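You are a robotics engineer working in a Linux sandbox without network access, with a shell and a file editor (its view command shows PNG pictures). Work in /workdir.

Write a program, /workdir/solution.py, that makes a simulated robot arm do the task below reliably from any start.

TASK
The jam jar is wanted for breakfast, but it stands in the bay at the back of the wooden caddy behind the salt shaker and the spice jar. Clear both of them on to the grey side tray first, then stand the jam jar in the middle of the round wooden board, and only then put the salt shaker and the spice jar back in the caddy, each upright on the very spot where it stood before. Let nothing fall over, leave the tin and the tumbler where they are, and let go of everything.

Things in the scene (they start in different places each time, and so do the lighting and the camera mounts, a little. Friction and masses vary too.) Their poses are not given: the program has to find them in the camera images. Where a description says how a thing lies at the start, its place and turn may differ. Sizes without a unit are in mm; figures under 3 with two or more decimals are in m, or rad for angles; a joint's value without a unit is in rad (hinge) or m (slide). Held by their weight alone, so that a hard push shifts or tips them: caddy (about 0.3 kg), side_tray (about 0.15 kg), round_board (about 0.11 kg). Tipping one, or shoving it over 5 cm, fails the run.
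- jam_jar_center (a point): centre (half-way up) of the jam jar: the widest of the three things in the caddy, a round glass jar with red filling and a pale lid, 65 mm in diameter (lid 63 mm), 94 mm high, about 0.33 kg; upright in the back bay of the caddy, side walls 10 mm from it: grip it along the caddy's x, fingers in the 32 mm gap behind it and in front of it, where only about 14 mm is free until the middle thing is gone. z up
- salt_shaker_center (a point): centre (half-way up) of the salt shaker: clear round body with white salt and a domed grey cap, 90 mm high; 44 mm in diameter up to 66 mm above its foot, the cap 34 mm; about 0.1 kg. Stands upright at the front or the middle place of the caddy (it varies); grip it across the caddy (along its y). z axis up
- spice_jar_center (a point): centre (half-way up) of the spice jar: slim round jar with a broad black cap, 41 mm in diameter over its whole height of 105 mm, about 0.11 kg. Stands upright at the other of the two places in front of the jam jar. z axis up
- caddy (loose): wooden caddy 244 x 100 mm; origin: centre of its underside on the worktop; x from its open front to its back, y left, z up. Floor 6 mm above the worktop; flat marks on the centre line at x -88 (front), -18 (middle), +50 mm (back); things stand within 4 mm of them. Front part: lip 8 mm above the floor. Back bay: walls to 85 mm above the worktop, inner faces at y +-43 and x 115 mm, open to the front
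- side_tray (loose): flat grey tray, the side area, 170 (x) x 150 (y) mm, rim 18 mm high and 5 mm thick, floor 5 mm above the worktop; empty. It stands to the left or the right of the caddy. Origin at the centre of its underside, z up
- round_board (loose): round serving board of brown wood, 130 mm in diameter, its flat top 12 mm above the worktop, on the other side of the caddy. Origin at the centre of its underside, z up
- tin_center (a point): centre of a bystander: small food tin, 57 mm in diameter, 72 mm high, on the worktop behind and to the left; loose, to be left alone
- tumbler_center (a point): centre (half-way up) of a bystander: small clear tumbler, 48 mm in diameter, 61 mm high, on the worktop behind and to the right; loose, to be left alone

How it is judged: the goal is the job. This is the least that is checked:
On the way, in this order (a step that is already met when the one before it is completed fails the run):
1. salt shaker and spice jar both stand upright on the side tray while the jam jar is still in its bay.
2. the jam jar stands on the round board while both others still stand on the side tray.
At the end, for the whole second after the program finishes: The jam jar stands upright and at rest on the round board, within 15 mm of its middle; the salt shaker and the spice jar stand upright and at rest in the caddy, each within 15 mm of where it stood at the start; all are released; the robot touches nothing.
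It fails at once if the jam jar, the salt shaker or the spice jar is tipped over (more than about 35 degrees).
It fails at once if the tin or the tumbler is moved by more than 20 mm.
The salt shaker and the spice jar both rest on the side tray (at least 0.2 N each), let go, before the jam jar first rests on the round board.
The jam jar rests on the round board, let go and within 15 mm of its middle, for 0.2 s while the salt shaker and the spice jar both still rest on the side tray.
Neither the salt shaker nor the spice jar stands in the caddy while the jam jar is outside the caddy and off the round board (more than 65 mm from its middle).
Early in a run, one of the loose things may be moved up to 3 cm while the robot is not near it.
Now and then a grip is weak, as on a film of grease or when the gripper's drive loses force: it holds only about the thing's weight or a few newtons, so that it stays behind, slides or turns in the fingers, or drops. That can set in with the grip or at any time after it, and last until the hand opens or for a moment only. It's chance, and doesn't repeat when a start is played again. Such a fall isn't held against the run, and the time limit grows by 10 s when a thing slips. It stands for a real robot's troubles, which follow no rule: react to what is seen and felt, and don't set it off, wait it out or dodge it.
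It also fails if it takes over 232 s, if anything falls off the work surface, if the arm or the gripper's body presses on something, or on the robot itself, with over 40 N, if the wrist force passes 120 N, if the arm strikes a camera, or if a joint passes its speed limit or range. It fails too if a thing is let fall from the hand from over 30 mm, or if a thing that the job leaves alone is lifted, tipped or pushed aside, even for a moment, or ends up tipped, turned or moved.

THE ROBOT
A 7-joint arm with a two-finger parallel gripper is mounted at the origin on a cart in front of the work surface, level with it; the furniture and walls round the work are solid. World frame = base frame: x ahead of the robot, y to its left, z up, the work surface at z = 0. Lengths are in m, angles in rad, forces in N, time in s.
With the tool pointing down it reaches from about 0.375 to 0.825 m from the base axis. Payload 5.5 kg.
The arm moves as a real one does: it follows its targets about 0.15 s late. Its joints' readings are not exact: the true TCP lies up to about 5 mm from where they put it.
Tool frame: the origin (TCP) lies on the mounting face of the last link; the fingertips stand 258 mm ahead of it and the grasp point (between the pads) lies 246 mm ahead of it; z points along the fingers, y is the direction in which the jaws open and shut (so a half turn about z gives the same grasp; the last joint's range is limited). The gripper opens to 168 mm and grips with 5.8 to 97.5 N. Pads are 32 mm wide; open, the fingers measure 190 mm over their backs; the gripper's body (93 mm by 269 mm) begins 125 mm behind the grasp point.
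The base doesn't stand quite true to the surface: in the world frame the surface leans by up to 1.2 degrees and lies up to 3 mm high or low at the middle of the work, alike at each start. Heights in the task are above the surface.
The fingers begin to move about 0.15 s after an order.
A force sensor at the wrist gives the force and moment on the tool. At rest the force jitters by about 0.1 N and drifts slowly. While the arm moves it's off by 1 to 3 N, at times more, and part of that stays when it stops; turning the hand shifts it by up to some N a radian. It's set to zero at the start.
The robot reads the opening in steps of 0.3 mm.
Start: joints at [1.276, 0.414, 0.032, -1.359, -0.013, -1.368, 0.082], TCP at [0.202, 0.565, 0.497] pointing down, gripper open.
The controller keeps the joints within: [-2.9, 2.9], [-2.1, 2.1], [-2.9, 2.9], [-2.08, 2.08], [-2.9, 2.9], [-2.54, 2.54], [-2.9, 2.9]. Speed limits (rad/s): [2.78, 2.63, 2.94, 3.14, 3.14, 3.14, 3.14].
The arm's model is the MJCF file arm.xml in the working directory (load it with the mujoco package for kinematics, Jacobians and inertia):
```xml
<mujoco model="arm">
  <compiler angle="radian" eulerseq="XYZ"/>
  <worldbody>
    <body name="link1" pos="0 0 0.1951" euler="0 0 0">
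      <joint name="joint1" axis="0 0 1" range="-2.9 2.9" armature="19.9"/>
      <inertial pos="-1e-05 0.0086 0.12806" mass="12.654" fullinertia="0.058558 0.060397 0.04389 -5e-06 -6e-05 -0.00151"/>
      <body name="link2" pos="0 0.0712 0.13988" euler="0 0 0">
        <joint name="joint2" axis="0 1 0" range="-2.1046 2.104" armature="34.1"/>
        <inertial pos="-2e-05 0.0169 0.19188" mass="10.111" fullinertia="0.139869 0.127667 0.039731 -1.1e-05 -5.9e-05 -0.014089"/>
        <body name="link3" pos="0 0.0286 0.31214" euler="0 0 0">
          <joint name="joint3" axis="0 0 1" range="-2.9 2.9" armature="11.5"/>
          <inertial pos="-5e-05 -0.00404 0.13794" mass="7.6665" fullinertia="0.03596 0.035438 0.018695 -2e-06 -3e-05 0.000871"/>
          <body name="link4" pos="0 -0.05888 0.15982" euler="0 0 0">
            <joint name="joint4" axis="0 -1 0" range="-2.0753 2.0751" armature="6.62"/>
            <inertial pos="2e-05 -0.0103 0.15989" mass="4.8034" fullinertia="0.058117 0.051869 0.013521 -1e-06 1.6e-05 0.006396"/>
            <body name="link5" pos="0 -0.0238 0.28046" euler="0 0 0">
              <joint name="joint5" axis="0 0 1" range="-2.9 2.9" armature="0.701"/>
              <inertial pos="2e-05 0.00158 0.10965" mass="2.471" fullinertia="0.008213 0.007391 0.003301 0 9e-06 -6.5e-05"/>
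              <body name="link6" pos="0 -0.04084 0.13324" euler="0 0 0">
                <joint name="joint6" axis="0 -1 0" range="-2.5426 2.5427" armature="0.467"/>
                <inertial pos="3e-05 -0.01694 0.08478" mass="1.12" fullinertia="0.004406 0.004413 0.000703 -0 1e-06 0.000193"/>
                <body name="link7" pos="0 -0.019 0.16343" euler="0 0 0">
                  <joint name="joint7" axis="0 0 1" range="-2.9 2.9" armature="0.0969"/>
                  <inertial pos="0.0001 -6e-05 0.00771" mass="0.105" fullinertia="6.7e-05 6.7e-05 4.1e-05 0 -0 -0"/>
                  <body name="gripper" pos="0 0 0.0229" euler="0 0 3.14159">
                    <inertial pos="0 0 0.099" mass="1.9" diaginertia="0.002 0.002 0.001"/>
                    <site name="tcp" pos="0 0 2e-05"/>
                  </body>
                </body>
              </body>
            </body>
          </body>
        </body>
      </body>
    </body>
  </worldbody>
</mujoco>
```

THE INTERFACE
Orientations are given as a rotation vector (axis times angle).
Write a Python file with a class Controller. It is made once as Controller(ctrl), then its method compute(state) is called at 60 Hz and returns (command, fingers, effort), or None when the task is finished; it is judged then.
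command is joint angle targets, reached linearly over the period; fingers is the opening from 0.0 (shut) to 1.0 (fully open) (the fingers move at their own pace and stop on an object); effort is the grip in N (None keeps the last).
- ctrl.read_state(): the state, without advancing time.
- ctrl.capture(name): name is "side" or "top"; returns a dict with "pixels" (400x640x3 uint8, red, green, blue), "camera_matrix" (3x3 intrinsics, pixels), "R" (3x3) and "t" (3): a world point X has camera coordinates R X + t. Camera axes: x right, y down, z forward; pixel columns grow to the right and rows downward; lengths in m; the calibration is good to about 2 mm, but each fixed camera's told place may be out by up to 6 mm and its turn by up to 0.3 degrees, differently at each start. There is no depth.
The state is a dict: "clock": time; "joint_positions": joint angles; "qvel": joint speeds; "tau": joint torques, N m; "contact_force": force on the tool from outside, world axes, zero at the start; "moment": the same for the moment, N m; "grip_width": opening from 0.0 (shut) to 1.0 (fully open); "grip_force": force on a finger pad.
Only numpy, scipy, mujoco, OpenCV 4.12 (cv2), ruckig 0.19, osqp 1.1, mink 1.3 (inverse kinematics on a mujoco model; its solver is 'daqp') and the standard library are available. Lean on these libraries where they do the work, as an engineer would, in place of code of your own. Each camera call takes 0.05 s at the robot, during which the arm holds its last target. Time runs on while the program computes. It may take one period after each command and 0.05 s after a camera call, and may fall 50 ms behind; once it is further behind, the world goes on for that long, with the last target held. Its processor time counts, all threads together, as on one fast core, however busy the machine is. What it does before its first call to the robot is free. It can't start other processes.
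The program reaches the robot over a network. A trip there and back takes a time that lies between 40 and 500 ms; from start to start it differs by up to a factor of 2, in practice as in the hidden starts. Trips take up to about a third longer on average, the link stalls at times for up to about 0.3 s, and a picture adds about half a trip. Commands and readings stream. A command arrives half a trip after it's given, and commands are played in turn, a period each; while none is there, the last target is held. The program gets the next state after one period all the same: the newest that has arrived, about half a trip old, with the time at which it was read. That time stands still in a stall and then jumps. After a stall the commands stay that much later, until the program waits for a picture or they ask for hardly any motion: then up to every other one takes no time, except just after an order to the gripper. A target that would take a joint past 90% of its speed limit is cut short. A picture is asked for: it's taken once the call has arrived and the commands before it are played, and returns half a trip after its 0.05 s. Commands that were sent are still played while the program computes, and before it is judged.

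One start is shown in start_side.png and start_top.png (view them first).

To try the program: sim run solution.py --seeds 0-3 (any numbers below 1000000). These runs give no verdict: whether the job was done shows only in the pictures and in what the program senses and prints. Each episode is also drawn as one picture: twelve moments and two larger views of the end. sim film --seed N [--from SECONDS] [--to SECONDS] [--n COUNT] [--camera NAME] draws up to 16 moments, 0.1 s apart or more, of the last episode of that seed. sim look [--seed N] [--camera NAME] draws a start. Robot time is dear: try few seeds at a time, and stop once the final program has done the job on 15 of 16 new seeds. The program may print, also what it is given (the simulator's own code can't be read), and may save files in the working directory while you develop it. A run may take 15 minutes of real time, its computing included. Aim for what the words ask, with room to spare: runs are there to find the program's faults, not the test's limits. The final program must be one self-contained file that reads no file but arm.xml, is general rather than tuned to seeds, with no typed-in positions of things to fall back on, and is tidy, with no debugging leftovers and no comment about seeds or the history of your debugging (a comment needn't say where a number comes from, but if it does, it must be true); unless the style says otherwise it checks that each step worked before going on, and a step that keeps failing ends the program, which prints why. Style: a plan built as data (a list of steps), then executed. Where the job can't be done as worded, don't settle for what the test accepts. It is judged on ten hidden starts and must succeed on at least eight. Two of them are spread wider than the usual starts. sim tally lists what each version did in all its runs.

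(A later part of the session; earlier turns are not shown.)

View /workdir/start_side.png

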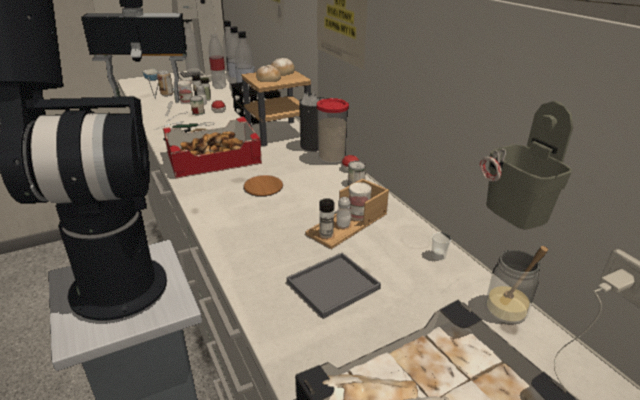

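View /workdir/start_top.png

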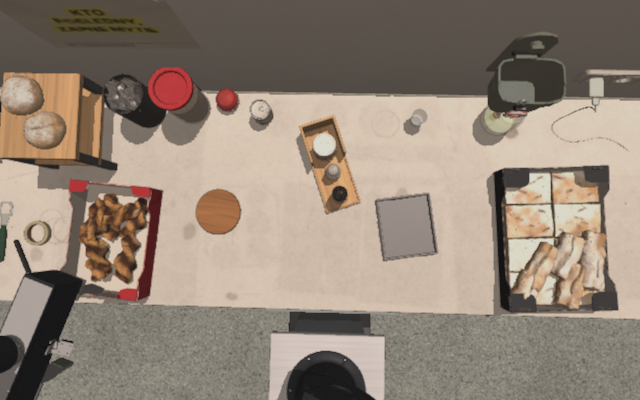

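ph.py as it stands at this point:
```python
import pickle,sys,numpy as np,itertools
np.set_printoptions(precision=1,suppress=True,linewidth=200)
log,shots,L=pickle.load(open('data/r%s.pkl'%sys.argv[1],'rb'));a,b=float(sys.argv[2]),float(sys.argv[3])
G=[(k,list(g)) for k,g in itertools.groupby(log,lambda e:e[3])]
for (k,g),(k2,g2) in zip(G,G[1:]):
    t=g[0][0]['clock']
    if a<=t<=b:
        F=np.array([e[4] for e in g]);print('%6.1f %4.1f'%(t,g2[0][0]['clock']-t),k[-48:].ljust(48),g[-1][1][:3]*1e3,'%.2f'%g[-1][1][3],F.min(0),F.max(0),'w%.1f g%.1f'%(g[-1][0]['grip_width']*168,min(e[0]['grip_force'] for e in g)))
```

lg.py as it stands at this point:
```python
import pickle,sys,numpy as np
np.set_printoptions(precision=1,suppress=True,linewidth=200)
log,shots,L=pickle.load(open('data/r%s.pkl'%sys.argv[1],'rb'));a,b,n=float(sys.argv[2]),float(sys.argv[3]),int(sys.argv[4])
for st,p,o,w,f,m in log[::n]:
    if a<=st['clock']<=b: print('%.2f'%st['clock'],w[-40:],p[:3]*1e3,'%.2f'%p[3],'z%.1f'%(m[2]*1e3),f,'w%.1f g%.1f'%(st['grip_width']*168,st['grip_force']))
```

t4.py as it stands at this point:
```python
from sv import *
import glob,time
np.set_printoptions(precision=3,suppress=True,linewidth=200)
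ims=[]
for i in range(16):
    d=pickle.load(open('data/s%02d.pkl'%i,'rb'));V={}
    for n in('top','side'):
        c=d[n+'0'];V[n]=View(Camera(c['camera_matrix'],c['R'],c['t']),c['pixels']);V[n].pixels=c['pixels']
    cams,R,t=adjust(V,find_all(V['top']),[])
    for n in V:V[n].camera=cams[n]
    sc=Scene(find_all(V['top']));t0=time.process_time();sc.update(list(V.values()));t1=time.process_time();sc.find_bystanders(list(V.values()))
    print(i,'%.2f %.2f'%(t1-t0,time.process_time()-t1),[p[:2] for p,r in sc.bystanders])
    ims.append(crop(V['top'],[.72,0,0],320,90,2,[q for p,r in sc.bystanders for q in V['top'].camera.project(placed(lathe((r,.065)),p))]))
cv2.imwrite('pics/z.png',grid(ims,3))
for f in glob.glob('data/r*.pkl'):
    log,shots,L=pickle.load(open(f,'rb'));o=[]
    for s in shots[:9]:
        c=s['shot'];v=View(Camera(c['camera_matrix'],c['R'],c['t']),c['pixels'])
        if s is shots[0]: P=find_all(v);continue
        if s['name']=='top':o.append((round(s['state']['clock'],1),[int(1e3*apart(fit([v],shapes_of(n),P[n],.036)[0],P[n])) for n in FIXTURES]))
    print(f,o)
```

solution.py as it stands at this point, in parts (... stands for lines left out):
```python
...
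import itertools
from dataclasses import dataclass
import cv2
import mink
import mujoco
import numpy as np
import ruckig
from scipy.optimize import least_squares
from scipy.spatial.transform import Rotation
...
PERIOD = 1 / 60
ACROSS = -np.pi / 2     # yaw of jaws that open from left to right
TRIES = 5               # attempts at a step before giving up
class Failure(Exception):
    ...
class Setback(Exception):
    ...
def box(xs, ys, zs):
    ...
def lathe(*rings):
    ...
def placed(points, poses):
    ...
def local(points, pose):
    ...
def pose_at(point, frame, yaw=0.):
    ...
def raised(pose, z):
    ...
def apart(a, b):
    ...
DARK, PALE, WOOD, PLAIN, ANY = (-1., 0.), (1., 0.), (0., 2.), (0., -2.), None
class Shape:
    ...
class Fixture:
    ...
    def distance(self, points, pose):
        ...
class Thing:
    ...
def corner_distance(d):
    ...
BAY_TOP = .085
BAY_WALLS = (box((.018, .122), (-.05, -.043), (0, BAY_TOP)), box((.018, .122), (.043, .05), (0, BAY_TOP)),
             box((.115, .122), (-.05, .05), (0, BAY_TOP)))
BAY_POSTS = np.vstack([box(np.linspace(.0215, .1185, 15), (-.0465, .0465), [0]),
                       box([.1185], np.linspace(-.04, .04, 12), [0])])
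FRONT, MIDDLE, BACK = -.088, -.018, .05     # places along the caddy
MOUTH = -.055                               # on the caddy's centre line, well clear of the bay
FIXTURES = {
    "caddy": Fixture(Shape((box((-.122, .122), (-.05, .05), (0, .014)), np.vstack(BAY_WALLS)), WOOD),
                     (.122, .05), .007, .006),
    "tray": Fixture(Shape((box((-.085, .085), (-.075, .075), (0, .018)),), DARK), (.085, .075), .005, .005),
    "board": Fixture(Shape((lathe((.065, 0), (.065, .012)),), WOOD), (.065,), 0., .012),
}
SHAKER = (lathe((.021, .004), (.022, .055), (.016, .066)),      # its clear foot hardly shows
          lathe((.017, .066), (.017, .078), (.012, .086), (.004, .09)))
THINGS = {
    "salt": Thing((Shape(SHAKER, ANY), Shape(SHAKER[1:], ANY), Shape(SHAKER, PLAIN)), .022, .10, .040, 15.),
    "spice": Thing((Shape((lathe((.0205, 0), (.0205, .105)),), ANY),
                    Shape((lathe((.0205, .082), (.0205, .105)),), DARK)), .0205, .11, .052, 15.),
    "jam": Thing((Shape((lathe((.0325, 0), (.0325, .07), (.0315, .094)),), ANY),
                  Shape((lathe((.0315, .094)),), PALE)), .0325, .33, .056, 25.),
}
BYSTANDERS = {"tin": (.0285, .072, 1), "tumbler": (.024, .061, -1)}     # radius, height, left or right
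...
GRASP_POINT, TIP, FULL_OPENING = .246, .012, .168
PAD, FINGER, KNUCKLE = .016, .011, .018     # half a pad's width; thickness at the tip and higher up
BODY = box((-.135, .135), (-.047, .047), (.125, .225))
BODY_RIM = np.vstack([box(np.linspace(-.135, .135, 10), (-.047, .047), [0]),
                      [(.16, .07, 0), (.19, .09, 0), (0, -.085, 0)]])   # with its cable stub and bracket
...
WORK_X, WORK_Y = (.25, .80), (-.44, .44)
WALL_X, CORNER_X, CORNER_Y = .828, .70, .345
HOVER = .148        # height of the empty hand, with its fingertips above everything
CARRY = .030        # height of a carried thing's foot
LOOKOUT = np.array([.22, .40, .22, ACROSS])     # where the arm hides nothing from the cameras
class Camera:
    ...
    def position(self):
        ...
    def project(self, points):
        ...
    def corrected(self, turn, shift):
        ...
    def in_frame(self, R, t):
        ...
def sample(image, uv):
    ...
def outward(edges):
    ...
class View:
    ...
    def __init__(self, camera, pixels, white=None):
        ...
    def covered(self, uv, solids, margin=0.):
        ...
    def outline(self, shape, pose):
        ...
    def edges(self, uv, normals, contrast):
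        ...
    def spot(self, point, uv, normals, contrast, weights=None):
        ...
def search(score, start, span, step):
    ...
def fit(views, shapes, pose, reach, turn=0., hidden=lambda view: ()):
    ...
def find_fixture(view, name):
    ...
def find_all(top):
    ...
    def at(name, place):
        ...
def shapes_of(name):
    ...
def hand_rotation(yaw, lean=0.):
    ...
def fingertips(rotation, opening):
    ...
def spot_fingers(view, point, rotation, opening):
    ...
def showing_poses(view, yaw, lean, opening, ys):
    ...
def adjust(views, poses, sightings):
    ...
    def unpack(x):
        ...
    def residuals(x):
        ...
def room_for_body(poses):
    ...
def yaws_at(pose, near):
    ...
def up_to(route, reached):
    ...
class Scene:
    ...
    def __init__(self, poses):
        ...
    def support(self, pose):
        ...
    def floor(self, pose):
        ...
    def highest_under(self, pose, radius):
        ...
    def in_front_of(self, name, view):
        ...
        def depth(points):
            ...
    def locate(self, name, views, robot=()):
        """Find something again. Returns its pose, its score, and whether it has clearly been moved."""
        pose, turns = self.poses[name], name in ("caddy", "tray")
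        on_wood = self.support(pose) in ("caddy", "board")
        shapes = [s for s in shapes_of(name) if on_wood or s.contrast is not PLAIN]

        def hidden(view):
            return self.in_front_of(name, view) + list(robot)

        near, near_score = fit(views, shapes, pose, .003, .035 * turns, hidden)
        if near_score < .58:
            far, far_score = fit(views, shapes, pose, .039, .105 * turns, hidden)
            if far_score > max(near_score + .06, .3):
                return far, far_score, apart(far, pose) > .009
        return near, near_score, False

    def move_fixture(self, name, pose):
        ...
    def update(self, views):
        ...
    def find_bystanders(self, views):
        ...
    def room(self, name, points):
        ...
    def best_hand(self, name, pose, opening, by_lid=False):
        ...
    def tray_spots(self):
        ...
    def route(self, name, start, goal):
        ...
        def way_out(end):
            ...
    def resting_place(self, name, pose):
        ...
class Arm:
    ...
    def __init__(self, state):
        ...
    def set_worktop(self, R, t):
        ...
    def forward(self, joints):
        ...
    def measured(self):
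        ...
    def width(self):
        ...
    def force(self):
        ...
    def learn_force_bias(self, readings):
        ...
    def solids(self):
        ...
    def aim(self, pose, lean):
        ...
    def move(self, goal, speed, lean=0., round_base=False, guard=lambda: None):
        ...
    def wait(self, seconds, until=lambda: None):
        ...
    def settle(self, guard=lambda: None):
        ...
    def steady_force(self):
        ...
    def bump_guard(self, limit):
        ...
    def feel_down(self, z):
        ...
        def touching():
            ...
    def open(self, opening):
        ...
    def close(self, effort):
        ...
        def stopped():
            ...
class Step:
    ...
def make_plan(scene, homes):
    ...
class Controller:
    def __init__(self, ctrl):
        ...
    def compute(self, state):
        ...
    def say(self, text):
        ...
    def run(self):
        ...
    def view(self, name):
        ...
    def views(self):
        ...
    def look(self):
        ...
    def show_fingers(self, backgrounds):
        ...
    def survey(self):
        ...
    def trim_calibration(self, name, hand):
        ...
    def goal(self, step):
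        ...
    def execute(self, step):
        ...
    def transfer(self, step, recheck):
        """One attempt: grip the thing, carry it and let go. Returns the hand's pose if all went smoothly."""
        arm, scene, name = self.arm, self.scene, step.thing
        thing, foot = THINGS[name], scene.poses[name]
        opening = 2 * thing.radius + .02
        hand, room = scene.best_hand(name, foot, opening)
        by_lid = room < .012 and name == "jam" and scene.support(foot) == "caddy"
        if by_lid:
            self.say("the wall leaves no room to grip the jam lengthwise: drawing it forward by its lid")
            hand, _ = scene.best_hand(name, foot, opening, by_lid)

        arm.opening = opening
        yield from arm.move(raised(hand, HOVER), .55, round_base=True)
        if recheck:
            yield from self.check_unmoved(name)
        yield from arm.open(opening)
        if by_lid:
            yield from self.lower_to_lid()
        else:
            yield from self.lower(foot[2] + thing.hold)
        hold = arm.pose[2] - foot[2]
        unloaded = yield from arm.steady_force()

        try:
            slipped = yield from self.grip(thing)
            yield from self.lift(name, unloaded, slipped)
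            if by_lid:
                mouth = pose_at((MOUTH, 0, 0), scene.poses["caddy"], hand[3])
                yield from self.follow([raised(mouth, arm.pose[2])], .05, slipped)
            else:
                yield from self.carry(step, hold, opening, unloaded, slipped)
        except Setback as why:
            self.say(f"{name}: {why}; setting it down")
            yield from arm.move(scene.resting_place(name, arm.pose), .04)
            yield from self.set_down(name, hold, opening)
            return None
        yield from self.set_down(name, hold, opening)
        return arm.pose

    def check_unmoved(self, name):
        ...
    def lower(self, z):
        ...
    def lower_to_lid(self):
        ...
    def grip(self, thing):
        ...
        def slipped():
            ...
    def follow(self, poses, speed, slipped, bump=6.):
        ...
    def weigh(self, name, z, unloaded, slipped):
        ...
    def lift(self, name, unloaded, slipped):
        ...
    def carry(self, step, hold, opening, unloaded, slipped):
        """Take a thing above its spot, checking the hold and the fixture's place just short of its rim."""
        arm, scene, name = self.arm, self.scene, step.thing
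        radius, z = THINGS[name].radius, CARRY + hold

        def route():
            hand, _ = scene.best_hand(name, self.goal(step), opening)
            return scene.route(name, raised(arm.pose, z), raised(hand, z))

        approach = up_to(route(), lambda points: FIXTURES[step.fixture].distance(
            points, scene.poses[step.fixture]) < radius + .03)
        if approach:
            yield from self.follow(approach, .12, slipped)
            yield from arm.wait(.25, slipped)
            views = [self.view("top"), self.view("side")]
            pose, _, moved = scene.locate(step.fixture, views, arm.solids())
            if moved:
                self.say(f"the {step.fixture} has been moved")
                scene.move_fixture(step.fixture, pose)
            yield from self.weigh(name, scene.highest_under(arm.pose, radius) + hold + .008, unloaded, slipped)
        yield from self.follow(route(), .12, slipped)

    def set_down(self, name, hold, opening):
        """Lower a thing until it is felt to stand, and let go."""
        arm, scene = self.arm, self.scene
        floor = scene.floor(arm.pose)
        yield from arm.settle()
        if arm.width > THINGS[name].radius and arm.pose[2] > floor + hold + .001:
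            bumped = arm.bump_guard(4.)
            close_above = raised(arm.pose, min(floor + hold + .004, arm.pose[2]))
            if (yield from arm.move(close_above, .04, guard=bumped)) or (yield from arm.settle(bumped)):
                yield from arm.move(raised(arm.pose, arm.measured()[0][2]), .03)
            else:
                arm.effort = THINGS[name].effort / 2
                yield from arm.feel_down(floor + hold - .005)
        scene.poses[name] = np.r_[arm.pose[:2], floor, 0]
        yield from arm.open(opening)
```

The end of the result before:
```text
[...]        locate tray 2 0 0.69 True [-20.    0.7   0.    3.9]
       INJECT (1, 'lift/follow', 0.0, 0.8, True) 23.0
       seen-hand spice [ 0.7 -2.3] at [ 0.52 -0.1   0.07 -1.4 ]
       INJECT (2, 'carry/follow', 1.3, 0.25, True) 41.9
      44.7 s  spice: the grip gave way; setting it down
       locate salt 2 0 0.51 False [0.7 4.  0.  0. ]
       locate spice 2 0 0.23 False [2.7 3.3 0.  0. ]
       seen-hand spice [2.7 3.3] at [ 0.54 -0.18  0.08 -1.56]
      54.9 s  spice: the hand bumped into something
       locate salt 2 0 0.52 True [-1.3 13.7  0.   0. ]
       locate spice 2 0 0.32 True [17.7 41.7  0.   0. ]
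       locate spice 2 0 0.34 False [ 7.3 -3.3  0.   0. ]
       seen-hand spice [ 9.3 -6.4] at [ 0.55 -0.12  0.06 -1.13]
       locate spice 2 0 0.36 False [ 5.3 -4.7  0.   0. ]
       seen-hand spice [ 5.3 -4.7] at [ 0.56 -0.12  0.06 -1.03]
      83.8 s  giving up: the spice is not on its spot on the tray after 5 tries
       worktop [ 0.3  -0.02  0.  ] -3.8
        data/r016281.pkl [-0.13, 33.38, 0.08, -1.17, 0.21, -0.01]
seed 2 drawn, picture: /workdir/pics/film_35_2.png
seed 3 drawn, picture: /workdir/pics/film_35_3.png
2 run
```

```bash
cd /workdir; sim film --seed 3 --from 41.8 --to 49 --n 16; python ph.py 016281 38 52; sim film --seed 2 --from 175.5 --to 182 --n 12
```

```text
picture: /workdir/pics/part_0_3.png
  38.4  0.7 transfer/transfer/lift/follow/move               [ 522.2 -107.1   67. ] -1.40 [-0.1 -0.3  1.1] [ 0.3 -0.   1.4] w40.7 g15.0
  39.1  0.5 transfer/transfer/lift/weigh/follow/move         [ 522.2 -107.1   63. ] -1.40 [-0.6 -0.4 -1.9] [1.2 0.5 1.3] w40.7 g15.0
  39.7  0.7 transfer/transfer/lift/weigh/settle/wait         [ 522.2 -107.1   63. ] -1.40 [-1.  -0.2 -1.4] [ 0.2  0.4 -0.8] w40.7 g15.0
  40.4  0.2 er/transfer/lift/weigh/_steady/steady_force/wait [ 522.2 -107.1   63. ] -1.40 [-0.2 -0.2 -1.4] [ 0.   0.1 -1. ] w40.7 g15.0
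  40.6  2.3 transfer/transfer/carry/follow/move              [ 530.3 -158.5   82. ] -1.56 [-1.5 -1.1 -2.1] [1.3 1.4 0.7] w40.7 g15.0
  42.9  0.2 transfer/transfer/carry/wait                     [ 530.3 -158.5   82. ] -1.56 [-0.7 -0.5 -0.8] [0.6 0.8 0.5] w40.7 g15.0
  43.1  1.5 transfer/transfer/carry/weigh/follow/move        [ 530.3 -158.5   78.1] -1.56 [-0.4 -0.  -0.2] [-0.1  0.3  0. ] w0.6 g0.0
  44.7  1.1 transfer/transfer/move                           [ 538.3 -178.5   78.1] -1.56 [-1.1 -0.3 -0.5] [0.4 0.9 0.8] w0.6 g0.0
  45.8  0.3 transfer/transfer/set_down/set_down/settle/wait  [ 538.3 -178.5   78.1] -1.56 [-0.4 -0.2 -0.1] [0.4 0.2 0.3] w0.6 g0.0
  46.1  0.8 transfer/transfer/set_down/set_down/open/wait    [ 538.3 -178.5   78.1] -1.56 [-0.4 -0.1 -0.4] [0.1 0.4 0. ] w58.6 g0.0
  46.9  2.7 look/look/move                                   [220. 400. 220.] -1.57 [-1.5 -4.1 -2.1] [2.6 2.9 1.6] w60.9 g0.0
  49.7  3.1 transfer/transfer/move                           [ 541.  -175.2  148. ] -1.57 [-2.9 -1.  -1.4] [2.8 3.6 1.9] w60.9 g0.0
picture: /workdir/pics/part_1_2.png
```

View /workdir/pics/part_0_3.png

View /workdir/pics/part_1_2.png

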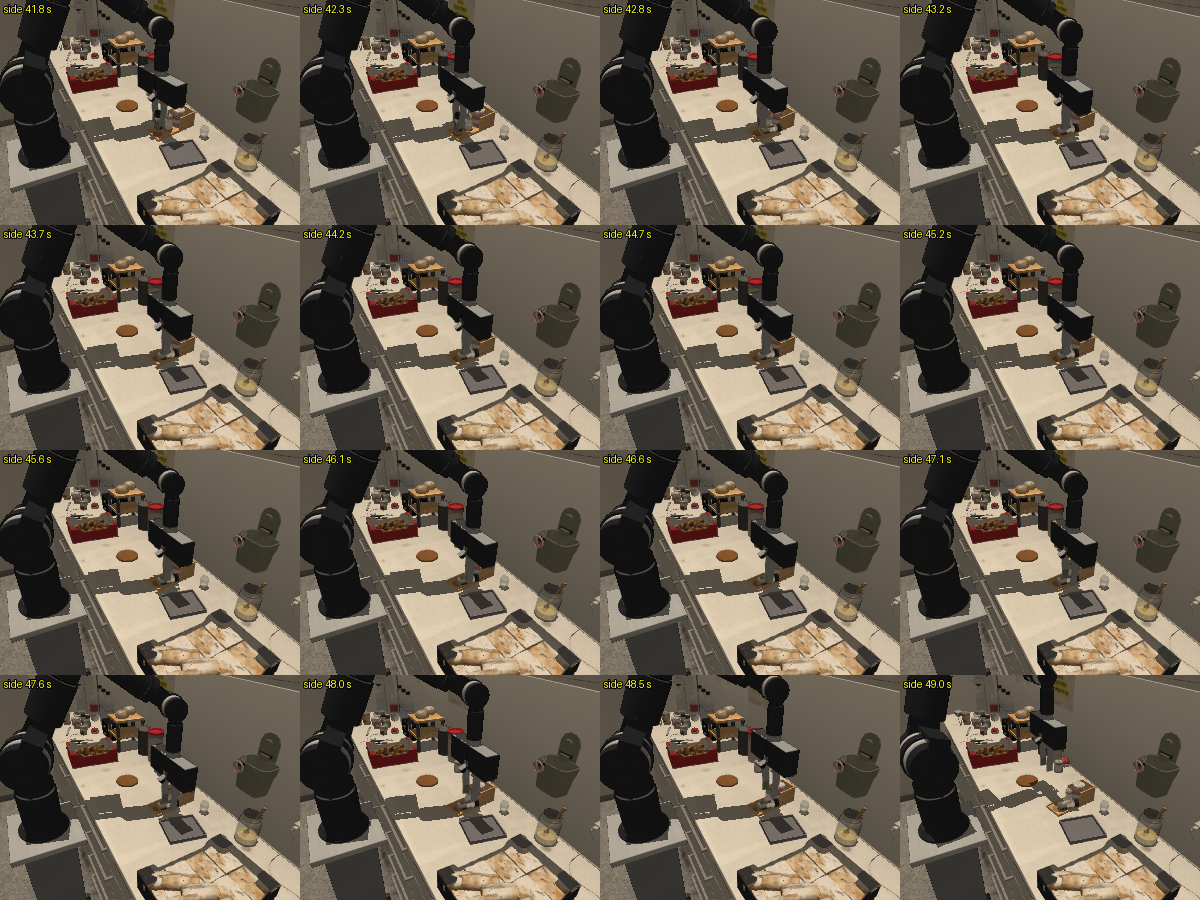

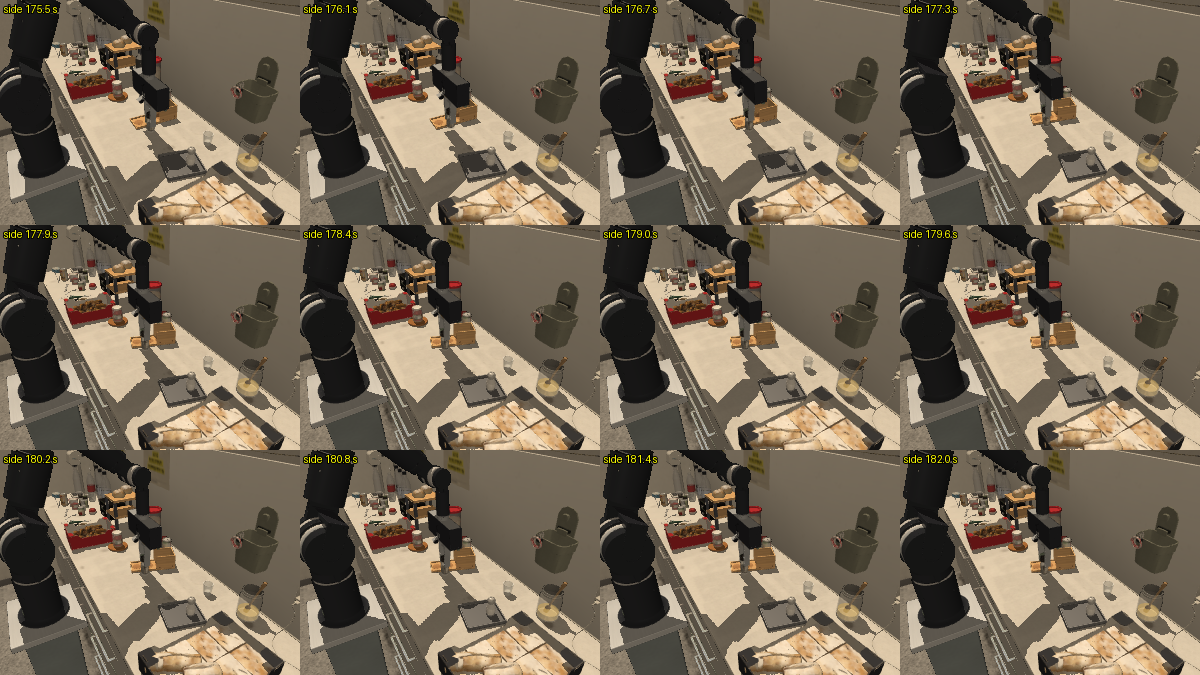

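```bash
cd /workdir; python - <<'E'
s=open('solution.py').read()
def rep(a,b):
    global s
    assert s.count(a)==1,a
    s=s.replace(a,b)
rep(".039, .105 * turns, hidden",".045, .245 * turns, hidden")
rep("< radius + .03)","< radius + .009)")
rep('''            self.say(f"{name}: {why}; setting it down")
''','''            if arm.width < thing.radius:
                scene.poses[name] = np.r_[arm.pose[:2], scene.floor(arm.pose), 0]
                raise Setback("it is not in the hand") from why
            self.say(f"{name}: {why}; setting it down")
''')
rep("if arm.width > THINGS[name].radius and arm.pose[2] > floor + hold + .001:","if arm.pose[2] > floor + hold + .001:")
rep("        yield from self.follow(route(), .12, slipped)","        yield from self.follow(route(), .07, slipped)")
rep("yield from self.follow(approach, .12, slipped)","yield from self.follow(approach, .1, slipped)")
open('solution.py','w').write(s)
E
python mkdev.py; sim run dev.py --seeds 12-17 | grep -v -e '^ *fingers' -e 'stands on' -e seen-hand -e drawn
cat > st.py <<'E'
import pickle,glob,numpy as np,collections
D=collections.defaultdict(list)
for f in glob.glob('data/r*.pkl'):
    if '016281' in f or '018995' in f or '015134' in f: continue
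    for n,nv,nr,sc,mv,d in pickle.load(open(f,'rb'))[2]: D[n,nv,nr].append(sc)
for k in sorted(D): print(k,len(D[k]),np.percentile(D[k],[0,5,50]).round(2))
E
python st.py
```

```text
seed 12: ran (160.18 s, 3.37 s of it while the program computed)
  peaks (forces smoothed over 0.04 s; joint_speed as a share of its limit): {'wrist_N': 22.11, 'joint_speed': 0.51}
  printed:
       locate tray 1 0 0.68 True [20.  9.  0.  0.]
       locate tray 2 0 0.71 True [20.   8.7  0.   0. ]
       felt True 0.2 mm
       felt True 0.1 mm
       locate jam 1 7 0.49 False [-1.7 -4.   0.   0. ]
      75.8 s  jam: it has slid down in the fingers; setting it down
       felt True 3.9 mm
       locate board 2 7 0.46 False [5.  1.3 0.  0. ]
       felt True 1.8 mm
       felt True -0.0 mm
       felt True -0.3 mm
     158.3 s  done
       worktop [0.43 0.02 0.  ] -5.2
        data/r008566.pkl [0.25, -0.79, -0.7, 0.23, -0.79, -0.89, 0.2, 1.88, 0.26, -2.48, -2.71, 0.22, -0.92, -0.97, 0.27, -0.71, -0.57]
seed 13: ran (137.99 s, 1.62 s of it while the program computed)
  peaks (forces smoothed over 0.04 s; joint_speed as a share of its limit): {'wrist_N': 17.6, 'joint_speed': 0.49}
  printed:
       locate board 1 0 0.58 True [ 14.3 -20.3   0.    0. ]
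       locate board 2 0 0.55 True [ 14.3 -20.    0.    0. ]
       felt True 0.6 mm
       felt True 0.4 mm
       locate jam 1 7 0.39 False [-1.7 -4.3  0.   0. ]
       locate board 2 7 0.44 False [ 6.7 -0.3  0.   0. ]
       felt True -0.4 mm
       felt True -0.4 mm
       locate salt 1 7 0.47 False [-3.3 -3.7  0.   0. ]
       felt True -0.4 mm
     136.2 s  done
       worktop [ 0.54 -0.04  0.  ] -5.5
        data/r028397.pkl [0.2, -1.18, -0.98, 0.03, -1.02, -0.96, 0.13, -3.15, -3.29, 0.07, -1.19, -1.14, 0.07, -1.22, -1.24]
seed 14: ran (174.57 s, 1.92 s of it while the program computed)
  peaks (forces smoothed over 0.04 s; joint_speed as a share of its limit): {'wrist_N': 16.57, 'joint_speed': 0.48}
  printed:
       locate board 1 0 0.6 True [-14.7   5.    0.    0. ]
       locate board 2 0 0.51 True [-14.3   5.    0.    0. ]
       felt True 1.5 mm
       felt True 1.3 mm
      73.7 s  the wall leaves no room to grip the jam lengthwise: drawing it forward by its lid
       felt False -5.0 mm
       felt True 4.5 mm
       felt True -1.2 mm
       felt True -1.2 mm
       felt True -1.3 mm
     172.7 s  done
       worktop [ 0.15 -0.08  0.  ] -1.6
        data/r027370.pkl [0.07, -1.08, -1.06, -0.11, -1.68, -1.4, 0.13, -3.92, -0.07, -3.87, -3.75, -0.15, -1.65, -1.57, -0.19, -1.38, -1.35]
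seed 15: ran (148.47 s, 2.33 s of it while the program computed)
  peaks (forces smoothed over 0.04 s; joint_speed as a share of its limit): {'wrist_N': 15.95, 'joint_speed': 0.46}
  printed:
       locate tray 1 0 0.61 True [-12.  -23.3   0.    0. ]
       locate tray 2 0 0.66 True [-12.  -23.7   0.    0. ]
       felt True 1.0 mm
       locate spice 1 7 0.69 False [2.7 5.3 0.  0. ]
       felt True 0.8 mm
       locate jam 1 7 0.55 True [ -9. -15.   0.   0.]
      66.0 s  jam: the jam seems to have been moved
       felt True -1.6 mm
       locate jam 2 0 0.52 False [-4.3 -5.   0.   0. ]
       felt True -0.9 mm
       felt True -1.1 mm
     146.6 s  done
       worktop [ 0.03 -0.05  0.  ] -3.7
        data/r021162.pkl [0.25, -0.91, -0.82, 0.32, -0.85, -0.79, 0.26, -2.55, -2.39, 0.29, -0.83, -0.85, 0.4, -0.86, -0.72]
seed 16: ran (162.58 s, 2.11 s of it while the program computed)
  peaks (forces smoothed over 0.04 s; joint_speed as a share of its limit): {'wrist_N': 17.79, 'joint_speed': 0.47}
  printed:
       locate tray 1 0 0.68 True [ 0.3 29.   0.   3.9]
       locate tray 2 0 0.71 True [ 0.7 29.3  0.  -3.9]
       felt True 1.2 mm
       felt True 0.9 mm
      66.9 s  the wall leaves no room to grip the jam lengthwise: drawing it forward by its lid
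       felt False -5.0 mm
       felt True 1.3 mm
       locate board 2 7 0.61 False [ 5.  -4.3  0.   0. ]
       felt True -1.1 mm
       felt True -1.1 mm
       felt True -1.3 mm
     160.7 s  done
       worktop [ 0.62 -0.17  0.  ] -3.1
        data/r012122.pkl [0.14, -0.64, -0.68, 0.12, -0.87, -0.98, 0.11, -3.99, 0.03, -3.98, -3.88, 0.08, -1.1, -0.9, 0.3, -0.67, -0.62]
seed 17: ran (140.32 s, 1.63 s of it while the program computed)
  peaks (forces smoothed over 0.04 s; joint_speed as a share of its limit): {'wrist_N': 16.6, 'joint_speed': 0.44}
  printed:
       locate board 1 0 0.51 True [15. 16.  0.  0.]
       locate board 2 0 0.49 True [15.3 16.   0.   0. ]
       felt True 1.1 mm
       locate salt 2 0 0.45 False [-1.7 -5.3  0.   0. ]
       felt True 1.1 mm
       locate jam 1 7 0.34 False [-4.7 -7.3  0.   0. ]
       felt True -1.0 mm
       locate spice 1 7 0.69 False [1.3 4.  0.  0. ]
       felt True -0.8 mm
       locate salt 1 7 0.57 False [2.7 6.7 0.  0. ]
       felt True -0.9 mm
     138.5 s  done
       worktop [ 0.16 -0.03  0.  ] -5.0
        data/r024933.pkl [-0.06, -0.98, -1.03, 0.35, -0.85, -0.78, 0.33, -2.51, -2.61, 0.17, -1.07, -0.85, 0.44, -1.11, -1.02]
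6 run
('board', 1, 0) 6 [0.51 0.53 0.61]
('board', 2, 0) 76 [0.48 0.49 0.54]
('board', 2, 7) 10 [0.36 0.38 0.46]
('caddy', 1, 0) 6 [0.61 0.61 0.62]
('caddy', 1, 7) 32 [0.54 0.55 0.59]
('caddy', 2, 0) 76 [0.58 0.58 0.6 ]
('caddy', 2, 7) 20 [0.52 0.56 0.6 ]
('jam', 1, 0) 6 [0.62 0.63 0.67]
('jam', 1, 7) 12 [0.34 0.35 0.43]
('jam', 2, 0) 76 [0.45 0.51 0.6 ]
('salt', 1, 0) 6 [0.53 0.54 0.56]
('salt', 1, 7) 20 [0.38 0.39 0.51]
('salt', 2, 0) 76 [0.42 0.42 0.49]
('spice', 1, 0) 6 [0.63 0.64 0.67]
('spice', 1, 7) 20 [0.52 0.54 0.64]
('spice', 2, 0) 76 [0.55 0.57 0.67]
('tray', 1, 0) 6 [0.61 0.61 0.67]
('tray', 1, 7) 20 [0.57 0.61 0.66]
('tray', 2, 0) 76 [0.58 0.61 0.69]
('tray', 2, 7) 20 [0.57 0.57 0.65]
```

```bash
cd /workdir; python lg.py 008566 72.5 79.5 10; python ph.py 027370 78 93; python lg.py 027370 82 90 12
```

```text
72.53 transfer/lower/settle/wait [525.9 190.6  62. ] -2.87 z63.7 [-0.3 -0.1 -0.1] w85.0 g0.0
72.70 transfer/_steady/steady_force/wait [525.9 190.6  62. ] -2.87 z62.3 [-0.1  0.1  0.1] w85.0 g0.0
72.87 transfer/grip/close/wait [525.9 190.6  62. ] -2.87 z62.3 [-0.2  0.1  0.2] w85.0 g0.0
73.03 transfer/grip/close/wait [525.9 190.6  62. ] -2.87 z62.2 [-0.2  0.2  0. ] w85.0 g0.0
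73.20 transfer/grip/close/wait [525.9 190.6  62. ] -2.87 z62.2 [-0.2  0.2  0.1] w85.0 g0.0
73.37 transfer/grip/close/wait [525.9 190.6  62. ] -2.87 z62.1 [ 0.   0.3 -0. ] w69.9 g0.0
73.53 transfer/grip/close/wait [525.9 190.6  62. ] -2.87 z62.0 [ 0.4 -1.6  7.8] w63.7 g25.0
73.70 transfer/lift/follow/move [525.9 190.6  62.1] -2.87 z62.0 [ 0.3 -1.7  7.6] w63.7 g25.0
73.87 transfer/lift/follow/move [525.9 190.6  64.6] -2.87 z62.0 [ 0.4 -1.8  7.6] w63.7 g25.0
74.03 transfer/lift/follow/move [525.9 190.6  68.8] -2.87 z62.0 [ 0.4 -1.6  7.6] w63.7 g25.0
74.20 transfer/lift/follow/move [525.9 190.6  70.9] -2.87 z62.0 [ 0.3 -1.8  7.6] w63.7 g25.0
74.37 transfer/lift/weigh/follow/move [525.9 190.6  71. ] -2.87 z62.7 [-0.1  0.3 -2.9] w63.7 g25.0
74.53 transfer/lift/weigh/follow/move [525.9 190.6  69.4] -2.87 z67.9 [ 0.   0.7 -1.9] w63.7 g25.0
74.70 transfer/lift/weigh/follow/move [525.9 190.6  67.3] -2.87 z70.5 [-0.1  0.2 -2.3] w63.7 g25.0
74.87 transfer/lift/weigh/settle/wait [525.9 190.6  67. ] -2.87 z70.5 [-0.2  0.1 -2.7] w63.7 g25.0
75.03 transfer/lift/weigh/settle/wait [525.9 190.6  67. ] -2.87 z70.5 [-0.7 -0.3  1.7] w62.6 g18.0
75.20 transfer/lift/weigh/settle/wait [525.9 190.6  67. ] -2.87 z69.3 [-1.1 -0.4  1.9] w62.6 g18.2
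75.37 transfer/lift/weigh/settle/wait [525.9 190.6  67. ] -2.87 z68.0 [ 0.1 -0.   2.1] w62.6 g18.2
75.53 transfer/lift/weigh/settle/wait [525.9 190.6  67. ] -2.87 z67.5 [0.6 0.4 1.9] w62.6 g18.2
75.70 fer/lift/weigh/_steady/steady_force/wait [525.9 190.6  67. ] -2.87 z67.2 [0.6 0.5 1.9] w62.6 g18.2
75.87 transfer/move [525.9 190.6  67. ] -2.87 z67.0 [0.7 0.5 1.8] w62.6 g18.2
76.03 transfer/set_down/set_down/move [525.9 190.6  67. ] -2.87 z67.0 [0.6 0.4 1.8] w62.6 g18.2
76.20 transfer/set_down/set_down/move [525.9 190.6  66.4] -2.87 z67.0 [0.8 0.4 1.9] w62.6 g18.2
76.37 transfer/set_down/set_down/move [525.9 190.6  66. ] -2.87 z67.0 [0.8 0.6 1.9] w62.6 g18.2
76.53 r/set_down/set_down/_feel/feel_down/move [525.9 190.6  66. ] -2.87 z66.6 [0.5 0.3 2. ] w62.6 g18.2
76.70 r/set_down/set_down/_feel/feel_down/move [525.9 190.6  65.7] -2.87 z66.0 [0.7 0.3 1.7] w62.6 g18.2
76.87 r/set_down/set_down/_feel/feel_down/move [525.9 190.6  65.3] -2.87 z65.9 [0.8 0.3 2. ] w62.6 g12.5
77.03 r/set_down/set_down/_feel/feel_down/move [525.9 190.6  64.9] -2.87 z65.9 [-0.4 -0.   2.9] w62.6 g12.5
77.20 r/set_down/set_down/_feel/feel_down/move [525.9 190.6  64.9] -2.87 z65.9 [-1.7 -0.   9.7] w62.6 g12.5
77.37 r/set_down/set_down/_feel/feel_down/move [525.9 190.6  65.7] -2.87 z65.8 [-3.6  0.1 21.4] w62.6 g12.5
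77.53 transfer/set_down/set_down/open/wait [525.9 190.6  65.9] -2.87 z65.8 [-4.1 -0.1 21.8] w62.6 g12.5
77.70 transfer/set_down/set_down/open/wait [525.9 190.6  65.9] -2.87 z65.8 [-4.  -0.1 21.8] w62.6 g12.5
77.87 transfer/set_down/set_down/open/wait [525.9 190.6  65.9] -2.87 z65.8 [-4.  -0.2 21.9] w62.6 g12.5
78.03 transfer/set_down/set_down/open/wait [525.9 190.6  65.9] -2.87 z65.7 [-0.1  0.1  0.1] w79.7 g0.0
78.20 look/look/move [525.9 190.6  67.1] -2.87 z65.6 [0.  0.2 0.1] w84.7 g0.0
78.37 look/look/move [525.9 190.6  78.2] -2.87 z65.6 [-0.1  0.3  0.2] w85.0 g0.0
78.53 look/look/move [525.9 190.6 102. ] -2.87 z65.6 [-0.1  0.2  0.2] w85.0 g0.0
78.70 look/look/move [525.9 190.6 128.2] -2.87 z69.0 [-0.7 -0.3 -1.7] w85.0 g0.0
78.87 look/look/move [525.9 190.6 144.4] -2.87 z90.7 [-0.2 -0.1 -0.2] w85.0 g0.0
79.03 look/look/move [525.9 190.6 148. ] -2.87 z118.8 [ 0.   0.4 -0.1] w85.0 g0.0
79.20 look/look/move [524.8 192.2 148.3] -2.87 z139.7 [0.3 0.8 0.6] w85.0 g0.0
79.37 look/look/move [514.6 206.6 151.4] -2.81 z147.0 [0.4 0.1 0.2] w85.0 g0.0
  79.1  0.1 ransfer/lower_to_lid/_feel/feel_down/settle/wait [707.2  52.4 101. ] -1.63 [ 0.  -0.3 -0. ] [ 0.1 -0.2  0.2] w85.0 g0.0
  79.2  0.2 transfer/_steady/steady_force/wait               [707.2  52.4 101. ] -1.63 [-0.2 -0.3 -0. ] [0.2 0.1 0.3] w85.0 g0.0
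  79.5  0.8 transfer/grip/close/wait                         [707.2  52.4 101. ] -1.63 [-0.3 -0.4 -0.3] [0.3 2.7 3.3] w62.8 g0.0
  80.3  0.7 transfer/lift/follow/move                        [707.2  52.4 110. ] -1.63 [ 0.  -0.4  0.5] [0.4 0.  0.8] w62.8 g25.0
  81.0  0.5 transfer/lift/weigh/follow/move                  [707.2  52.4 106. ] -1.63 [-0.7 -0.6 -4.9] [1.8 0.3 0.7] w62.8 g25.0
  81.5  0.8 transfer/lift/weigh/settle/wait                  [707.2  52.4 106. ] -1.63 [-0.8 -0.5 -4.2] [ 0.5  0.2 -3.6] w62.8 g25.0
  82.3  0.2 transfer/lift/weigh/_steady/steady_force/wait    [707.2  52.4 106. ] -1.63 [-0.3 -0.4 -4.1] [ 0.1 -0.1 -3.8] w62.8 g25.0
  82.5  2.7 transfer/follow/move                             [608.2  14.8 106. ] -1.63 [-0.5 -0.6 -4.8] [ 0.9  0.6 -3. ] w62.8 g25.0
  85.2  0.3 transfer/set_down/set_down/settle/wait           [608.2  14.8 106. ] -1.63 [-0.5 -0.7 -4.3] [ 0.5  0.1 -3.4] w62.8 g25.0
  85.5  0.4 transfer/set_down/set_down/move                  [608.2  14.8 105. ] -1.63 [-0.2 -0.2 -3.9] [ 0.5  0.1 -3.5] w62.8 g25.0
  85.9  0.3 transfer/set_down/set_down/settle/wait           [608.2  14.8 105. ] -1.63 [-0.3 -0.2 -3.9] [ 0.5  0.1 -3.6] w62.8 g25.0
  86.2  1.1 transfer/set_down/set_down/_feel/feel_down/move  [608.2  14.8 105.5] -1.63 [-0.9 -2.1 -4.2] [0.4 0.7 1.2] w62.8 g12.0
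  87.3  0.7 transfer/set_down/set_down/open/wait             [608.2  14.8 105.5] -1.63 [-0.4 -1.3 -0.2] [0.6 0.8 1.5] w82.5 g0.0
  88.0  2.4 look/look/move                                   [220. 400. 220.] -1.57 [-1.8 -3.9 -1.8] [3.6 4.4 1.3] w85.0 g0.0
  90.3  2.8 transfer/move                                    [608.2  14.8 148. ] -1.19 [-3.6 -0.8 -1.9] [2.3 2.8 1.3] w85.0 g0.0
82.00 transfer/lift/weigh/settle/wait [707.2  52.4 106. ] -1.63 z109.0 [-0.3  0.2 -4. ] w62.8 g25.0
82.20 transfer/lift/weigh/settle/wait [707.2  52.4 106. ] -1.63 z107.2 [-0.  -0.  -4.2] w62.8 g25.0
82.40 fer/lift/weigh/_steady/steady_force/wait [707.2  52.4 106. ] -1.63 z106.2 [-0.  -0.2 -4. ] w62.8 g25.0
82.60 transfer/follow/move [706.9  52.3 106. ] -1.63 z106.1 [-0.1 -0.4 -3.9] w62.8 g25.0
82.80 transfer/follow/move [703.4  51.  106. ] -1.63 z106.0 [-0.1 -0.2 -3.9] w62.8 g25.0
83.00 transfer/follow/move [695.5  48.  106. ] -1.63 z105.9 [-0.1 -0.2 -3.8] w62.8 g25.0
83.20 transfer/follow/move [686.1  44.4 106. ] -1.63 z103.4 [ 0.1  0.5 -4.1] w62.8 g25.0
83.40 transfer/follow/move [676.8  40.8 106. ] -1.63 z103.4 [ 0.4 -0.3 -4.5] w62.8 g25.0
83.60 transfer/follow/move [667.4  37.3 106. ] -1.63 z106.0 [ 0.6 -0.3 -4. ] w62.8 g25.0
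83.80 transfer/follow/move [658.1  33.7 106. ] -1.63 z106.1 [ 0.1  0.  -3.7] w62.8 g25.0
84.00 transfer/follow/move [648.7  30.2 106. ] -1.63 z106.0 [-0.3 -0.2 -3.2] w62.8 g25.0
84.20 transfer/follow/move [639.4  26.6 106. ] -1.63 z106.0 [ 0.   0.1 -3.7] w62.8 g25.0
84.40 transfer/follow/move [630.   23.1 106. ] -1.63 z106.0 [-0.2  0.4 -3.7] w62.8 g25.0
84.60 transfer/follow/move [620.7  19.5 106. ] -1.63 z106.0 [ 0.2  0.4 -3.6] w62.8 g25.0
84.80 transfer/follow/move [612.5  16.4 106. ] -1.63 z106.0 [ 0.2 -0.1 -4. ] w62.8 g25.0
85.00 transfer/follow/move [608.6  14.9 106. ] -1.63 z106.0 [ 0.1  0.2 -3.4] w62.8 g25.0
85.20 transfer/set_down/set_down/settle/wait [608.2  14.8 106. ] -1.63 z106.1 [ 0.4 -0.5 -4.3] w62.8 g25.0
85.40 transfer/set_down/set_down/settle/wait [608.2  14.8 106. ] -1.63 z106.3 [ 0.1 -0.2 -4.2] w62.8 g25.0
85.60 transfer/set_down/set_down/move [608.2  14.8 105.9] -1.63 z106.1 [ 0.4  0.1 -3.6] w62.8 g25.0
85.80 transfer/set_down/set_down/move [608.2  14.8 105.1] -1.63 z105.9 [ 0.2 -0.  -3.7] w62.8 g25.0
86.00 transfer/set_down/set_down/settle/wait [608.2  14.8 105. ] -1.63 z105.9 [ 0.2  0.  -3.8] w62.8 g25.0
86.20 transfer/set_down/set_down/settle/wait [608.2  14.8 105. ] -1.63 z105.7 [ 0.4  0.  -3.8] w62.8 g25.0
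86.40 r/set_down/set_down/_feel/feel_down/move [608.2  14.8 104.7] -1.63 z105.4 [ 0.1 -0.3 -4.1] w62.8 g25.0
86.60 r/set_down/set_down/_feel/feel_down/move [608.2  14.8 104.2] -1.63 z105.4 [-0.2 -0.2 -4. ] w63.1 g12.5
86.80 r/set_down/set_down/_feel/feel_down/move [608.2  14.8 103.7] -1.63 z105.5 [ 0.4 -0.3 -1. ] w62.8 g12.5
87.00 r/set_down/set_down/_feel/feel_down/move [608.2  14.8 104.1] -1.63 z105.4 [-0.   0.4  1. ] w62.6 g12.5
87.20 r/set_down/set_down/_feel/feel_down/move [608.2  14.8 105.4] -1.63 z105.2 [0.1 0.7 1.2] w62.8 g12.5
87.40 transfer/set_down/set_down/open/wait [608.2  14.8 105.5] -1.63 z104.8 [0.2 0.2 1.1] w62.8 g12.5
87.60 transfer/set_down/set_down/open/wait [608.2  14.8 105.5] -1.63 z104.5 [-0.1 -0.8  1.5] w62.8 g12.5
87.80 transfer/set_down/set_down/open/wait [608.2  14.8 105.5] -1.63 z104.5 [ 0.1 -0.9  1. ] w62.8 g12.5
88.00 look/look/move [608.2  14.8 105.5] -1.63 z104.5 [-0.1 -0.2 -0.2] w83.9 g0.0
88.20 look/look/move [608.2  14.8 111.7] -1.63 z104.5 [-0.2  0.1 -0.1] w85.0 g0.0
88.40 look/look/move [608.2  14.8 131.8] -1.63 z105.0 [ 0.1 -0.3 -0.1] w85.0 g0.0
88.60 look/look/move [608.2  14.8 146.6] -1.63 z105.9 [ 0.1 -0.3 -0.9] w85.0 g0.0
88.80 look/look/move [608.1  15.  148. ] -1.63 z120.2 [ 0.2 -0.8 -0.5] w85.0 g0.0
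89.00 look/look/move [601.5  38.2 150.7] -1.63 z141.9 [ 0.3 -0.5  1. ] w85.0 g0.0
89.20 look/look/move [570.7 116.8 160.2] -1.62 z148.0 [-0.  -0.1 -0.1] w85.0 g0.0
89.40 look/look/move [507.9 218.3 174.3] -1.61 z149.1 [ 1.3 -2.9  0.2] w85.0 g0.0
89.60 look/look/move [427.1 301.1 188.7] -1.60 z154.7 [ 2.5 -1.8 -1.3] w85.0 g0.0
89.80 look/look/move [335.2 360.6 203. ] -1.58 z167.5 [ 2.4  0.3 -0.6] w85.0 g0.0
90.00 look/look/move [255.6 391.4 214.8] -1.58 z182.6 [1.3 0.6 0.3] w85.0 g0.0
```

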